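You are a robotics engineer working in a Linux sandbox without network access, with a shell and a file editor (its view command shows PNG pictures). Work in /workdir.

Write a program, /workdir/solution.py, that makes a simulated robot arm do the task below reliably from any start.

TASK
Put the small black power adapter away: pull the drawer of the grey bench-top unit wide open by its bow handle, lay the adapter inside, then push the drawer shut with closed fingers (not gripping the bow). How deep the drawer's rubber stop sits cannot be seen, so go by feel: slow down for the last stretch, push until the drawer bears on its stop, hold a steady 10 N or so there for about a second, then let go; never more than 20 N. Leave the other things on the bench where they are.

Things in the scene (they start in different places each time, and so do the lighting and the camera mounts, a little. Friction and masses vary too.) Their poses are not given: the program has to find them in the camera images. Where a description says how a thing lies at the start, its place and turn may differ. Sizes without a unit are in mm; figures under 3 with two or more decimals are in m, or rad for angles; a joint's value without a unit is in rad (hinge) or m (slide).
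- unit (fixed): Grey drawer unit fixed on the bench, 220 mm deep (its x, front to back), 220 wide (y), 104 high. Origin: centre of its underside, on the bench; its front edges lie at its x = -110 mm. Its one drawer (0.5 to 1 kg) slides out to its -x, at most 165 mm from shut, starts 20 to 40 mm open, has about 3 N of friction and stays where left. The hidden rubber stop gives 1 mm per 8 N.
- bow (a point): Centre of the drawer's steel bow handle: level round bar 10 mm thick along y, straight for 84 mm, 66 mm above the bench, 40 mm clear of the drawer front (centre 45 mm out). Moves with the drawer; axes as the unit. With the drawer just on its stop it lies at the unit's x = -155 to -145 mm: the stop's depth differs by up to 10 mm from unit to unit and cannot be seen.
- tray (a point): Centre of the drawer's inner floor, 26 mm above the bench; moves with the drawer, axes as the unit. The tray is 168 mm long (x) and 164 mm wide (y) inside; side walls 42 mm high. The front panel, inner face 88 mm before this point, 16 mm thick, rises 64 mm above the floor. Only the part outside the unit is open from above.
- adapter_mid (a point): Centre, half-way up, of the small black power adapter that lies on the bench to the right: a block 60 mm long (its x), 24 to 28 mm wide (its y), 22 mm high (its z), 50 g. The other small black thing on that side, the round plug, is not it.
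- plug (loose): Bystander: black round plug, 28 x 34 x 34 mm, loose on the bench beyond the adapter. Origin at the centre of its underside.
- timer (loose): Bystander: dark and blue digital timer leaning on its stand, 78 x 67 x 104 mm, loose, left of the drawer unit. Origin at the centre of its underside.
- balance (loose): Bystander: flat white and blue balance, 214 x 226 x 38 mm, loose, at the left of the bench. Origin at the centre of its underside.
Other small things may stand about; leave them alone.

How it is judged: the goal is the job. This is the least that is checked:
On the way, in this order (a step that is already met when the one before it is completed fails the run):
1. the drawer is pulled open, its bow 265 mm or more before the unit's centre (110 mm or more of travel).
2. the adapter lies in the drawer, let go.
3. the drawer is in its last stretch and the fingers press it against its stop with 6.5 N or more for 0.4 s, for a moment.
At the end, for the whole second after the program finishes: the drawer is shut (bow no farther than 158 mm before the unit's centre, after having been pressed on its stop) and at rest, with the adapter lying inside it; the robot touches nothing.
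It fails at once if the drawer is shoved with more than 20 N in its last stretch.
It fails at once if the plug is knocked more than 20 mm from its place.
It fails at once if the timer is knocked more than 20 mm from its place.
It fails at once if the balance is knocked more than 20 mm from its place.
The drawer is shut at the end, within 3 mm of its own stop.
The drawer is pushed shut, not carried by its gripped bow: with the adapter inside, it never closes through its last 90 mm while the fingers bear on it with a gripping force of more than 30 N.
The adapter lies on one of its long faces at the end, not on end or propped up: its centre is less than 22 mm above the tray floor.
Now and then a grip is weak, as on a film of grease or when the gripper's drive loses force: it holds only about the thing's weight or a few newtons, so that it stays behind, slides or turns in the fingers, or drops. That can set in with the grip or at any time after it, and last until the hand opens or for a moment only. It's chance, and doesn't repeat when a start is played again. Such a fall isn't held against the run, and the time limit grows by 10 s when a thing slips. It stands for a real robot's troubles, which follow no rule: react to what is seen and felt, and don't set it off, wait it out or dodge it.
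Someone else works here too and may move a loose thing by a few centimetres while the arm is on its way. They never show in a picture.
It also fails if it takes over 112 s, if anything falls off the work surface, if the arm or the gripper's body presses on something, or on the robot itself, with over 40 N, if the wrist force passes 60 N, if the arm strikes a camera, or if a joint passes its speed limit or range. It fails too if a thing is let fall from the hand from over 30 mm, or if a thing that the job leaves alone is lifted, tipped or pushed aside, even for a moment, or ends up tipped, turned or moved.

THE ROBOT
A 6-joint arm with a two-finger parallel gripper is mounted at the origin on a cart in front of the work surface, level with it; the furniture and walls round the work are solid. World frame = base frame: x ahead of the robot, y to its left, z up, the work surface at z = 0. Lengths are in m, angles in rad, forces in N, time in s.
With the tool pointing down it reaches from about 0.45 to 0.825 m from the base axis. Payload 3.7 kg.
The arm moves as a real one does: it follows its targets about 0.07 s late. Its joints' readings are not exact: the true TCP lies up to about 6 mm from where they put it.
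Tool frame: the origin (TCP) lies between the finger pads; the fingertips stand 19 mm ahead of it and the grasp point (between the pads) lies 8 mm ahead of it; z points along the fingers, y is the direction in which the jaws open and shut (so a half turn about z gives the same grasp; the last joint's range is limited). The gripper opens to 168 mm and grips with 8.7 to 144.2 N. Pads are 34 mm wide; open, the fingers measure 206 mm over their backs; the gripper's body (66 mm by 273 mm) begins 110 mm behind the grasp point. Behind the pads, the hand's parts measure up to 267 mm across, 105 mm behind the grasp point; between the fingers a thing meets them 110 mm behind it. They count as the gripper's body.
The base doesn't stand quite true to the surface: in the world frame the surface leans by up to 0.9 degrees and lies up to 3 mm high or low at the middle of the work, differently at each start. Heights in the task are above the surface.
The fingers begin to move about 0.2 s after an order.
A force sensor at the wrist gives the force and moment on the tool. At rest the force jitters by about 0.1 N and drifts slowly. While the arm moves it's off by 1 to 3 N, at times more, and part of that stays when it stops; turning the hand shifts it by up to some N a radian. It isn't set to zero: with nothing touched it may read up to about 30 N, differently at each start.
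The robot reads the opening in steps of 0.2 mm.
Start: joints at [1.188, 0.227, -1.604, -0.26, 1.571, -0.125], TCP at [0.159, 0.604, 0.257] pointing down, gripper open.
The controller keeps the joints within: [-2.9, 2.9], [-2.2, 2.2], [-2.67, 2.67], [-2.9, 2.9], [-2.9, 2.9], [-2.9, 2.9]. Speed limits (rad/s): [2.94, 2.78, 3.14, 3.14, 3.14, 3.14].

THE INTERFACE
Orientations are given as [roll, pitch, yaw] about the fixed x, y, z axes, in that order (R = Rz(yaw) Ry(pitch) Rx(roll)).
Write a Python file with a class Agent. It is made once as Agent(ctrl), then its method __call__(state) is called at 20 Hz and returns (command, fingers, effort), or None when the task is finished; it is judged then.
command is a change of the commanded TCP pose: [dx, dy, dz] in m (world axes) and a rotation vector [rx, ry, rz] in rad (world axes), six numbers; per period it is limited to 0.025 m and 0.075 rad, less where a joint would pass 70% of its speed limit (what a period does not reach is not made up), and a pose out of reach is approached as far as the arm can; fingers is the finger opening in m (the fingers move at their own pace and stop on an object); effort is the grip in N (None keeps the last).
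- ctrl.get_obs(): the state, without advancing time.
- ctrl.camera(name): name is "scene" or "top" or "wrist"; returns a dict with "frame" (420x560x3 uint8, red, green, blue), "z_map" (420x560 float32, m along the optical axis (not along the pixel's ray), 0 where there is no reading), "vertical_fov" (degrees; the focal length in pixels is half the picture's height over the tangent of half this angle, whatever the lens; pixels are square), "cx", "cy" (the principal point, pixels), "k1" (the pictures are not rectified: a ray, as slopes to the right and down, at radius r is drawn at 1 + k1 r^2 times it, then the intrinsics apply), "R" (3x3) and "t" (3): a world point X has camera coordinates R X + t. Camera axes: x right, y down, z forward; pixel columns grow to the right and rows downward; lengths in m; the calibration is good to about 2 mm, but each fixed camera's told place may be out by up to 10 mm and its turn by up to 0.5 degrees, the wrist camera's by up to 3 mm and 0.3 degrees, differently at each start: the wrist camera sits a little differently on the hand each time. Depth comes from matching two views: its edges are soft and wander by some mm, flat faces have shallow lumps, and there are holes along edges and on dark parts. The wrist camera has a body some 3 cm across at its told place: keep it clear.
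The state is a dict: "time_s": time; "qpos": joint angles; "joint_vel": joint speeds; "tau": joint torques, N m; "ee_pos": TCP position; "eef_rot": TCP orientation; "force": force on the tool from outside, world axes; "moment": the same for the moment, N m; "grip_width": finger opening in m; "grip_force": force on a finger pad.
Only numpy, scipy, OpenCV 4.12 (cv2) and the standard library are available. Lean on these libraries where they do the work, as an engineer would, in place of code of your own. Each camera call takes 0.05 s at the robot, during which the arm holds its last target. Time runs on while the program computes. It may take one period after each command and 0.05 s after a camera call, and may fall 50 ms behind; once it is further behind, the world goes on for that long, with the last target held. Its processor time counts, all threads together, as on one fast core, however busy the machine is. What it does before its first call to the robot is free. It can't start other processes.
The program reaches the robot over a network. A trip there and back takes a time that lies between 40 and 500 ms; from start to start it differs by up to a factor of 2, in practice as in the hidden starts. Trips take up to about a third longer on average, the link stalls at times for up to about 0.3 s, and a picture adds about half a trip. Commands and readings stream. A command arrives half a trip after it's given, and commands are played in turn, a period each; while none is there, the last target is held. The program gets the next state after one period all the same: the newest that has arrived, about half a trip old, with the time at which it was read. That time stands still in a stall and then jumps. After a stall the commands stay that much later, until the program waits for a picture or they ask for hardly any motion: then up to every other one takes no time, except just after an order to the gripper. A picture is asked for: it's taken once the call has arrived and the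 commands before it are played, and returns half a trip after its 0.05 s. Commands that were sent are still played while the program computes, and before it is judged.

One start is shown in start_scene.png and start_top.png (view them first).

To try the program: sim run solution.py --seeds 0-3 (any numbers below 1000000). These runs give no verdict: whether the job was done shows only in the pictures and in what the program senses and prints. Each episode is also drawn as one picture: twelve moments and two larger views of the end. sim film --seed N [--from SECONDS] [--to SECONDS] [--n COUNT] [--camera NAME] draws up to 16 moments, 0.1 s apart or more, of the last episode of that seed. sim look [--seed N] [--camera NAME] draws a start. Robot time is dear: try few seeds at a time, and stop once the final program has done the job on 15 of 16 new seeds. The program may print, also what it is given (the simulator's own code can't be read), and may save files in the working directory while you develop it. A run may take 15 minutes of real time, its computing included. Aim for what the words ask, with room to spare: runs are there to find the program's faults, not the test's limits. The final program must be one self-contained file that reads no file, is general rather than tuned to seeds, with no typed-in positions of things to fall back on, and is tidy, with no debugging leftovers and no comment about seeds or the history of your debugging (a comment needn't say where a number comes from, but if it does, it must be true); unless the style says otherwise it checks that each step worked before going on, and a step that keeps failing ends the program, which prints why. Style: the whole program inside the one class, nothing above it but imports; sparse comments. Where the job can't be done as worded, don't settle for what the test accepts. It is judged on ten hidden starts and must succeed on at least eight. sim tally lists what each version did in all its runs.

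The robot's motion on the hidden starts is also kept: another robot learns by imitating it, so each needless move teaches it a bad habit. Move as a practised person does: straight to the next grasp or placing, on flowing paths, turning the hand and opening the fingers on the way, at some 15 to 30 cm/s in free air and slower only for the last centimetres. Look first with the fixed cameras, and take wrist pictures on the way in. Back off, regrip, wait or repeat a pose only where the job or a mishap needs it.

View /workdir/start_scene.png

View /workdir/start_top.png

```bash
cd /workdir; ls -la; sim --help; sim run --help; sim film --help; sim look --help; nproc; python3 -c "import numpy, scipy, cv2; print(numpy.__version__, scipy.__version__)"; python3 -c "import matplotlib"
```

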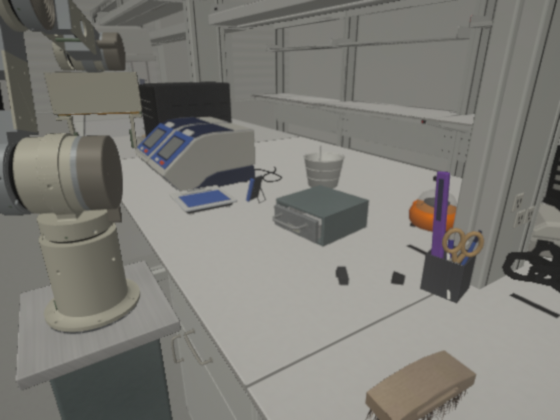

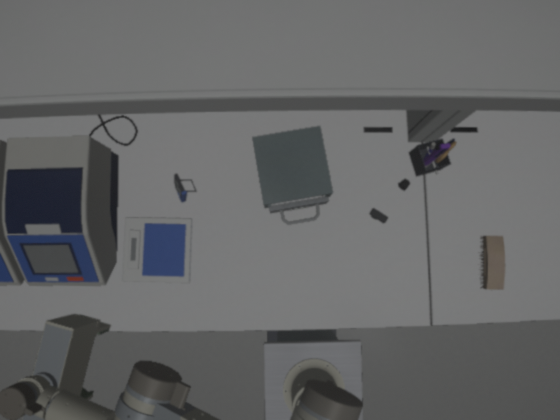

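```text
total 428
drwxr-xr-x  3 agent agent   4096 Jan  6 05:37 .
drwxr-xr-x 23 root  root    4096 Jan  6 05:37 ..
drwxr-xr-x  2 agent agent   4096 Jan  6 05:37 pics
-rw-r--r--  1 agent agent 221377 Jan  1  1970 start_scene.png
-rw-r--r--  1 agent agent 197396 Jan  1  1970 start_top.png
usage: sim [-h] {run,look,film,tally} ...

positional arguments:
  {run,look,film,tally}

options:
  -h, --help            show this help message and exit
usage: sim run [-h] [--seeds SEEDS] [--film] program

positional arguments:
  program

options:
  -h, --help     show this help message and exit
  --seeds SEEDS
  --film
usage: sim film [-h] [--seed SEED] [--from START] [--to STOP] [--n N]
                [--camera CAMERA]

options:
  -h, --help       show this help message and exit
  --seed SEED
  --from START
  --to STOP
  --n N
  --camera CAMERA
usage: sim look [-h] [--seed SEED] [--camera CAMERA]

options:
  -h, --help       show this help message and exit
  --seed SEED
  --camera CAMERA
4
2.3.5 1.16.1
Traceback (most recent call last):
  File "<string>", line 1, in <module>
    import matplotlib
ModuleNotFoundError: No module named 'matplotlib'
```

```bash
cd /workdir; mkdir -p data; cat > cap.py <<'E'
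import numpy as np, pickle, time, os
class Agent:
    def __init__(s, ctrl):
        s.c=ctrl
    def __call__(s, st):
        d={'st':st}
        for n in ('top','scene','wrist'):
            d[n]=s.c.camera(n); print(n, s.c.get_obs()['time_s'])
        k=len(os.listdir('/workdir/data'))
        pickle.dump(d,open('/workdir/data/cap_%d.pkl'%(int(time.time()*1000)%10**8),'wb'))
        np.set_printoptions(precision=4,suppress=True)
        print(st)
        for n in ('top','scene','wrist'):
            c=d[n]; R=np.array(c['R']); print(n,{k:v for k,v in c.items() if k not in('frame','z_map','R','t')}, -R.T@c['t'],'\n',R)
        return None
E
sim run cap.py --seeds 0-5; ls data pics
```

```text
seed 0: ran (2.21 s)
  peaks (forces smoothed over 0.04 s; joint_speed as a share of its limit): {'wrist_N': 0.03, 'joint_speed': 0.0}
  printed:
    top 0.2083
    scene 0.55
    wrist 0.8333
    {'time_s': 0.0, 'qpos': array([ 1.1879,  0.2266, -1.6049, -0.2595,  1.5708, -0.1251]), 'joint_vel': array([ 0.0006, -0.0003, -0.0007,  0.0009, -0.0012, -0.0002]), 'tau': array([ -0.0437, -50.1782,  33.5598,  -8.791 ,  -0.025 ,   0.0146]), 'ee_pos': array([0.1592, 0.604 , 0.257 ]), 'eef_rot': array([-3.1414,  0.0012,  1.313 ]), 'force': array([ 2.6887,  5.136 , -8.6008]), 'moment': array([ 0.1332, -0.1633, -0.0553]), 'grip_force': 0.0, 'grip_width': 0.16807}
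    top {'vertical_fov': 52.8957268520669, 'cx': 287.37144451544145, 'cy': 208.66263650369368, 'k1': -0.09205344738004025} [0.4343 0.0984 1.3801] 
     [[-0.0002 -1.     -0.0068]
     [-0.9937  0.0009 -0.1119]
     [ 0.1119  0.0067 -0.9937]]
    scene {'vertical_fov': 60.12118601072578, 'cx': 278.9278945426502, 'cy': 211.0756346608592, 'k1': 0.014842293671948328} [-0.0142 -0.8588  0.5205] 
     [[ 0.8451 -0.5333 -0.0376]
     [-0.2303 -0.2997 -0.9258]
     [ 0.4825  0.7911 -0.3761]]
    wrist {'vertical_fov': 57.5418885415084, 'cx': 279.09866713684823, 'cy': 208.27471486755522, 'k1': -0.0410054413334256} [0.1915 0.6864 0.4577] 
     [[ 0.9667 -0.256  -0.0007]
     [-0.2472 -0.934   0.2578]
     [-0.0667 -0.249  -0.9662]]
seed 1: ran (2.2 s)
  peaks (forces smoothed over 0.04 s; joint_speed as a share of its limit): {'wrist_N': 0.04, 'joint_speed': 0.0}
  printed:
    top 0.2083
    scene 0.5083
    wrist 0.8083
    {'time_s': 0.0, 'qpos': array([ 1.1879,  0.2266, -1.605 , -0.2595,  1.5708, -0.1251]), 'joint_vel': array([-0.0002,  0.0001, -0.0009, -0.0001,  0.001 ,  0.001 ]), 'tau': array([ -0.5459, -49.7228,  33.7031,  -8.8273,  -0.0142,   0.0339]), 'ee_pos': array([0.1592, 0.604 , 0.257 ]), 'eef_rot': array([-3.1414,  0.0012,  1.313 ]), 'force': array([ 0.7561, -4.919 , -2.2185]), 'moment': array([-0.0511,  0.0192, -0.0514]), 'grip_force': 0.0, 'grip_width': 0.16807}
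    top {'vertical_fov': 52.8957268520669, 'cx': 287.37144451544145, 'cy': 208.66263650369368, 'k1': -0.09205344738004025} [0.4458 0.1019 1.3711] 
     [[-0.0191 -0.9998  0.0034]
     [-0.997   0.0188 -0.0757]
     [ 0.0757 -0.0048 -0.9971]]
    scene {'vertical_fov': 60.12118601072578, 'cx': 278.9278945426502, 'cy': 211.0756346608592, 'k1': 0.014842293671948328} [ 0.0101 -0.8344  0.5321] 
     [[ 0.8465 -0.5322 -0.0133]
     [-0.2183 -0.3242 -0.9205]
     [ 0.4856  0.7821 -0.3906]]
    wrist {'vertical_fov': 57.5418885415084, 'cx': 279.09866713684823, 'cy': 208.27471486755522, 'k1': -0.0410054413334256} [0.1915 0.6864 0.4577] 
     [[ 0.9667 -0.256  -0.0007]
     [-0.2472 -0.934   0.2578]
     [-0.0667 -0.249  -0.9662]]
seed 2: ran (2.28 s)
  peaks (forces smoothed over 0.04 s; joint_speed as a share of its limit): {'wrist_N': 0.03, 'joint_speed': 0.0}
  printed:
    top 0.2417
    scene 0.5583
    wrist 0.8917
    {'time_s': 0.0, 'qpos': array([ 1.1879,  0.2266, -1.6042, -0.2595,  1.5708, -0.1251]), 'joint_vel': array([-0.0003, -0.0006,  0.0011,  0.0002,  0.0007, -0.0008]), 'tau': array([  0.0804, -50.3836,  36.9247,  -8.7905,  -0.0152,  -0.0263]), 'ee_pos': array([0.1593, 0.6042, 0.2573]), 'eef_rot': array([-3.1415,  0.0005,  1.313 ]), 'force': array([-0.2013, -1.8558, -7.387 ]), 'moment': array([ 0.0546,  0.1051, -0.0271]), 'grip_force': 0.0, 'grip_width': 0.16807}
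    top {'vertical_fov': 52.8957268520669, 'cx': 287.37144451544145, 'cy': 208.66263650369368, 'k1': -0.09205344738004025} [0.4149 0.0767 1.4019] 
     [[-0.0299 -0.9994 -0.0176]
     [-0.9931  0.0317 -0.1129]
     [ 0.1134  0.0141 -0.9934]]
    scene {'vertical_fov': 60.12118601072578, 'cx': 278.9278945426502, 'cy': 211.0756346608592, 'k1': 0.014842293671948328} [-0.0217 -0.8569  0.5182] 
     [[ 0.8498 -0.5272 -0.0006]
     [-0.2007 -0.3224 -0.9251]
     [ 0.4875  0.7862 -0.3798]]
    wrist {'vertical_fov': 57.5418885415084, 'cx': 279.09866713684823, 'cy': 208.27471486755522, 'k1': -0.0410054413334256} [0.1916 0.6866 0.4582] 
     [[ 0.9667 -0.256  -0.0006]
     [-0.2473 -0.9342  0.2571]
     [-0.0664 -0.2484 -0.9664]]
seed 3: ran (2.13 s)
  peaks (forces smoothed over 0.04 s; joint_speed as a share of its limit): {'wrist_N': 0.02, 'joint_speed': 0.0}
  printed:
    top 0.2
    scene 0.475
    wrist 0.7583
    {'time_s': 0.0, 'qpos': array([ 1.1879,  0.2272, -1.6042, -0.2595,  1.5708, -0.1251]), 'joint_vel': array([-0.0007,  0.0004,  0.0002,  0.0006, -0.0001, -0.0008]), 'tau': array([  0.6512, -45.3267,  36.9191,  -8.7449,   0.0491,  -0.0051]), 'ee_pos': array([0.1593, 0.6042, 0.257 ]), 'eef_rot': array([-3.1414,  0.0011,  1.313 ]), 'force': array([2.4311, 0.01  , 0.2657]), 'moment': array([-0.0024, -0.0314, -0.0144]), 'grip_force': 0.0, 'grip_width': 0.16807}
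    top {'vertical_fov': 52.8957268520669, 'cx': 287.37144451544145, 'cy': 208.66263650369368, 'k1': -0.09205344738004025} [0.4126 0.0851 1.3924] 
     [[-0.0123 -0.9999 -0.006 ]
     [-0.9938  0.0128 -0.1102]
     [ 0.1103  0.0046 -0.9939]]
    scene {'vertical_fov': 60.12118601072578, 'cx': 278.9278945426502, 'cy': 211.0756346608592, 'k1': 0.014842293671948328} [-0.0173 -0.8412  0.5197] 
     [[ 0.8614 -0.5066  0.0364]
     [-0.1613 -0.3409 -0.9262]
     [ 0.4816  0.792  -0.3753]]
    wrist {'vertical_fov': 57.5418885415084, 'cx': 279.09866713684823, 'cy': 208.27471486755522, 'k1': -0.0410054413334256} [0.1916 0.6866 0.4577] 
     [[ 0.9667 -0.256  -0.0007]
     [-0.2472 -0.9341  0.2577]
     [-0.0666 -0.2489 -0.9662]]
seed 4: ran (2.04 s)
  peaks (forces smoothed over 0.04 s; joint_speed as a share of its limit): {'wrist_N': 0.03, 'joint_speed': 0.0}
  printed:
    top 0.1917
    scene 0.4167
    wrist 0.675
    {'time_s': 0.0, 'qpos': array([ 1.1879,  0.2272, -1.6042, -0.2595,  1.5708, -0.1251]), 'joint_vel': array([ 0.    ,  0.0004, -0.0001, -0.0009, -0.0006,  0.0004]), 'tau': array([ -0.3884, -44.719 ,  37.0754,  -8.8256,  -0.0692,  -0.02  ]), 'ee_pos': array([0.1593, 0.6042, 0.257 ]), 'eef_rot': array([-3.1414,  0.0011,  1.313 ]), 'force': array([-6.0729, -0.5259, -1.8266]), 'moment': array([ 0.0046,  0.1908, -0.0609]), 'grip_force': 0.0, 'grip_width': 0.16807}
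    top {'vertical_fov': 52.8957268520669, 'cx': 287.37144451544145, 'cy': 208.66263650369368, 'k1': -0.09205344738004025} [0.4435 0.103  1.3685] 
     [[-0.0349 -0.9994  0.0064]
     [-0.9937  0.034  -0.107 ]
     [ 0.1067 -0.01   -0.9942]]
    scene {'vertical_fov': 60.12118601072578, 'cx': 278.9278945426502, 'cy': 211.0756346608592, 'k1': 0.014842293671948328} [ 0.001  -0.8272  0.5599] 
     [[ 0.8474 -0.5309 -0.0038]
     [-0.2257 -0.3537 -0.9077]
     [ 0.4806  0.7701 -0.4196]]
    wrist {'vertical_fov': 57.5418885415084, 'cx': 279.09866713684823, 'cy': 208.27471486755522, 'k1': -0.0410054413334256} [0.1916 0.6867 0.4577] 
     [[ 0.9667 -0.256  -0.0007]
     [-0.2472 -0.9341  0.2577]
     [-0.0666 -0.2489 -0.9662]]
seed 5: ran (2.11 s)
  peaks (forces smoothed over 0.04 s; joint_speed as a share of its limit): {'wrist_N': 0.03, 'joint_speed': 0.0}
  printed:
    top 0.2
    scene 0.45
    wrist 0.7333
    {'time_s': 0.0, 'qpos': array([ 1.1879,  0.2266, -1.6042, -0.2595,  1.5708, -0.1251]), 'joint_vel': array([ 0.0003,  0.0013, -0.0001, -0.0007,  0.0006, -0.0003]), 'tau': array([ -0.0718, -50.5265,  36.8668,  -8.7553,  -0.0701,   0.017 ]), 'ee_pos': array([0.1593, 0.6042, 0.2574]), 'eef_rot': array([-3.1415,  0.0005,  1.313 ]), 'force': array([ 1.1621, -6.0362, -1.185 ]), 'moment': array([-0.361 , -0.1189,  0.2456]), 'grip_force': 0.0, 'grip_width': 0.16807}
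    top {'vertical_fov': 52.8957268520669, 'cx': 287.37144451544145, 'cy': 208.66263650369368, 'k1': -0.09205344738004025} [0.4065 0.0802 1.3961] 
     [[-0.0229 -0.9997 -0.0112]
     [-0.9922  0.0241 -0.1219]
     [ 0.1222  0.0083 -0.9925]]
    scene {'vertical_fov': 60.12118601072578, 'cx': 278.9278945426502, 'cy': 211.0756346608592, 'k1': 0.014842293671948328} [-0.0073 -0.8306  0.5139] 
     [[ 0.8401 -0.5421 -0.0212]
     [-0.2131 -0.2938 -0.9318]
     [ 0.4989  0.7873 -0.3623]]
    wrist {'vertical_fov': 57.5418885415084, 'cx': 279.09866713684823, 'cy': 208.27471486755522, 'k1': -0.0410054413334256} [0.1916 0.6866 0.4582] 
     [[ 0.9667 -0.256  -0.0006]
     [-0.2473 -0.9342  0.2571]
     [-0.0664 -0.2484 -0.9664]]
6 run
data:
cap_15102403.pkl
cap_15102412.pkl
cap_15102552.pkl
cap_15102806.pkl
cap_15105654.pkl
cap_15105682.pkl

pics:
```

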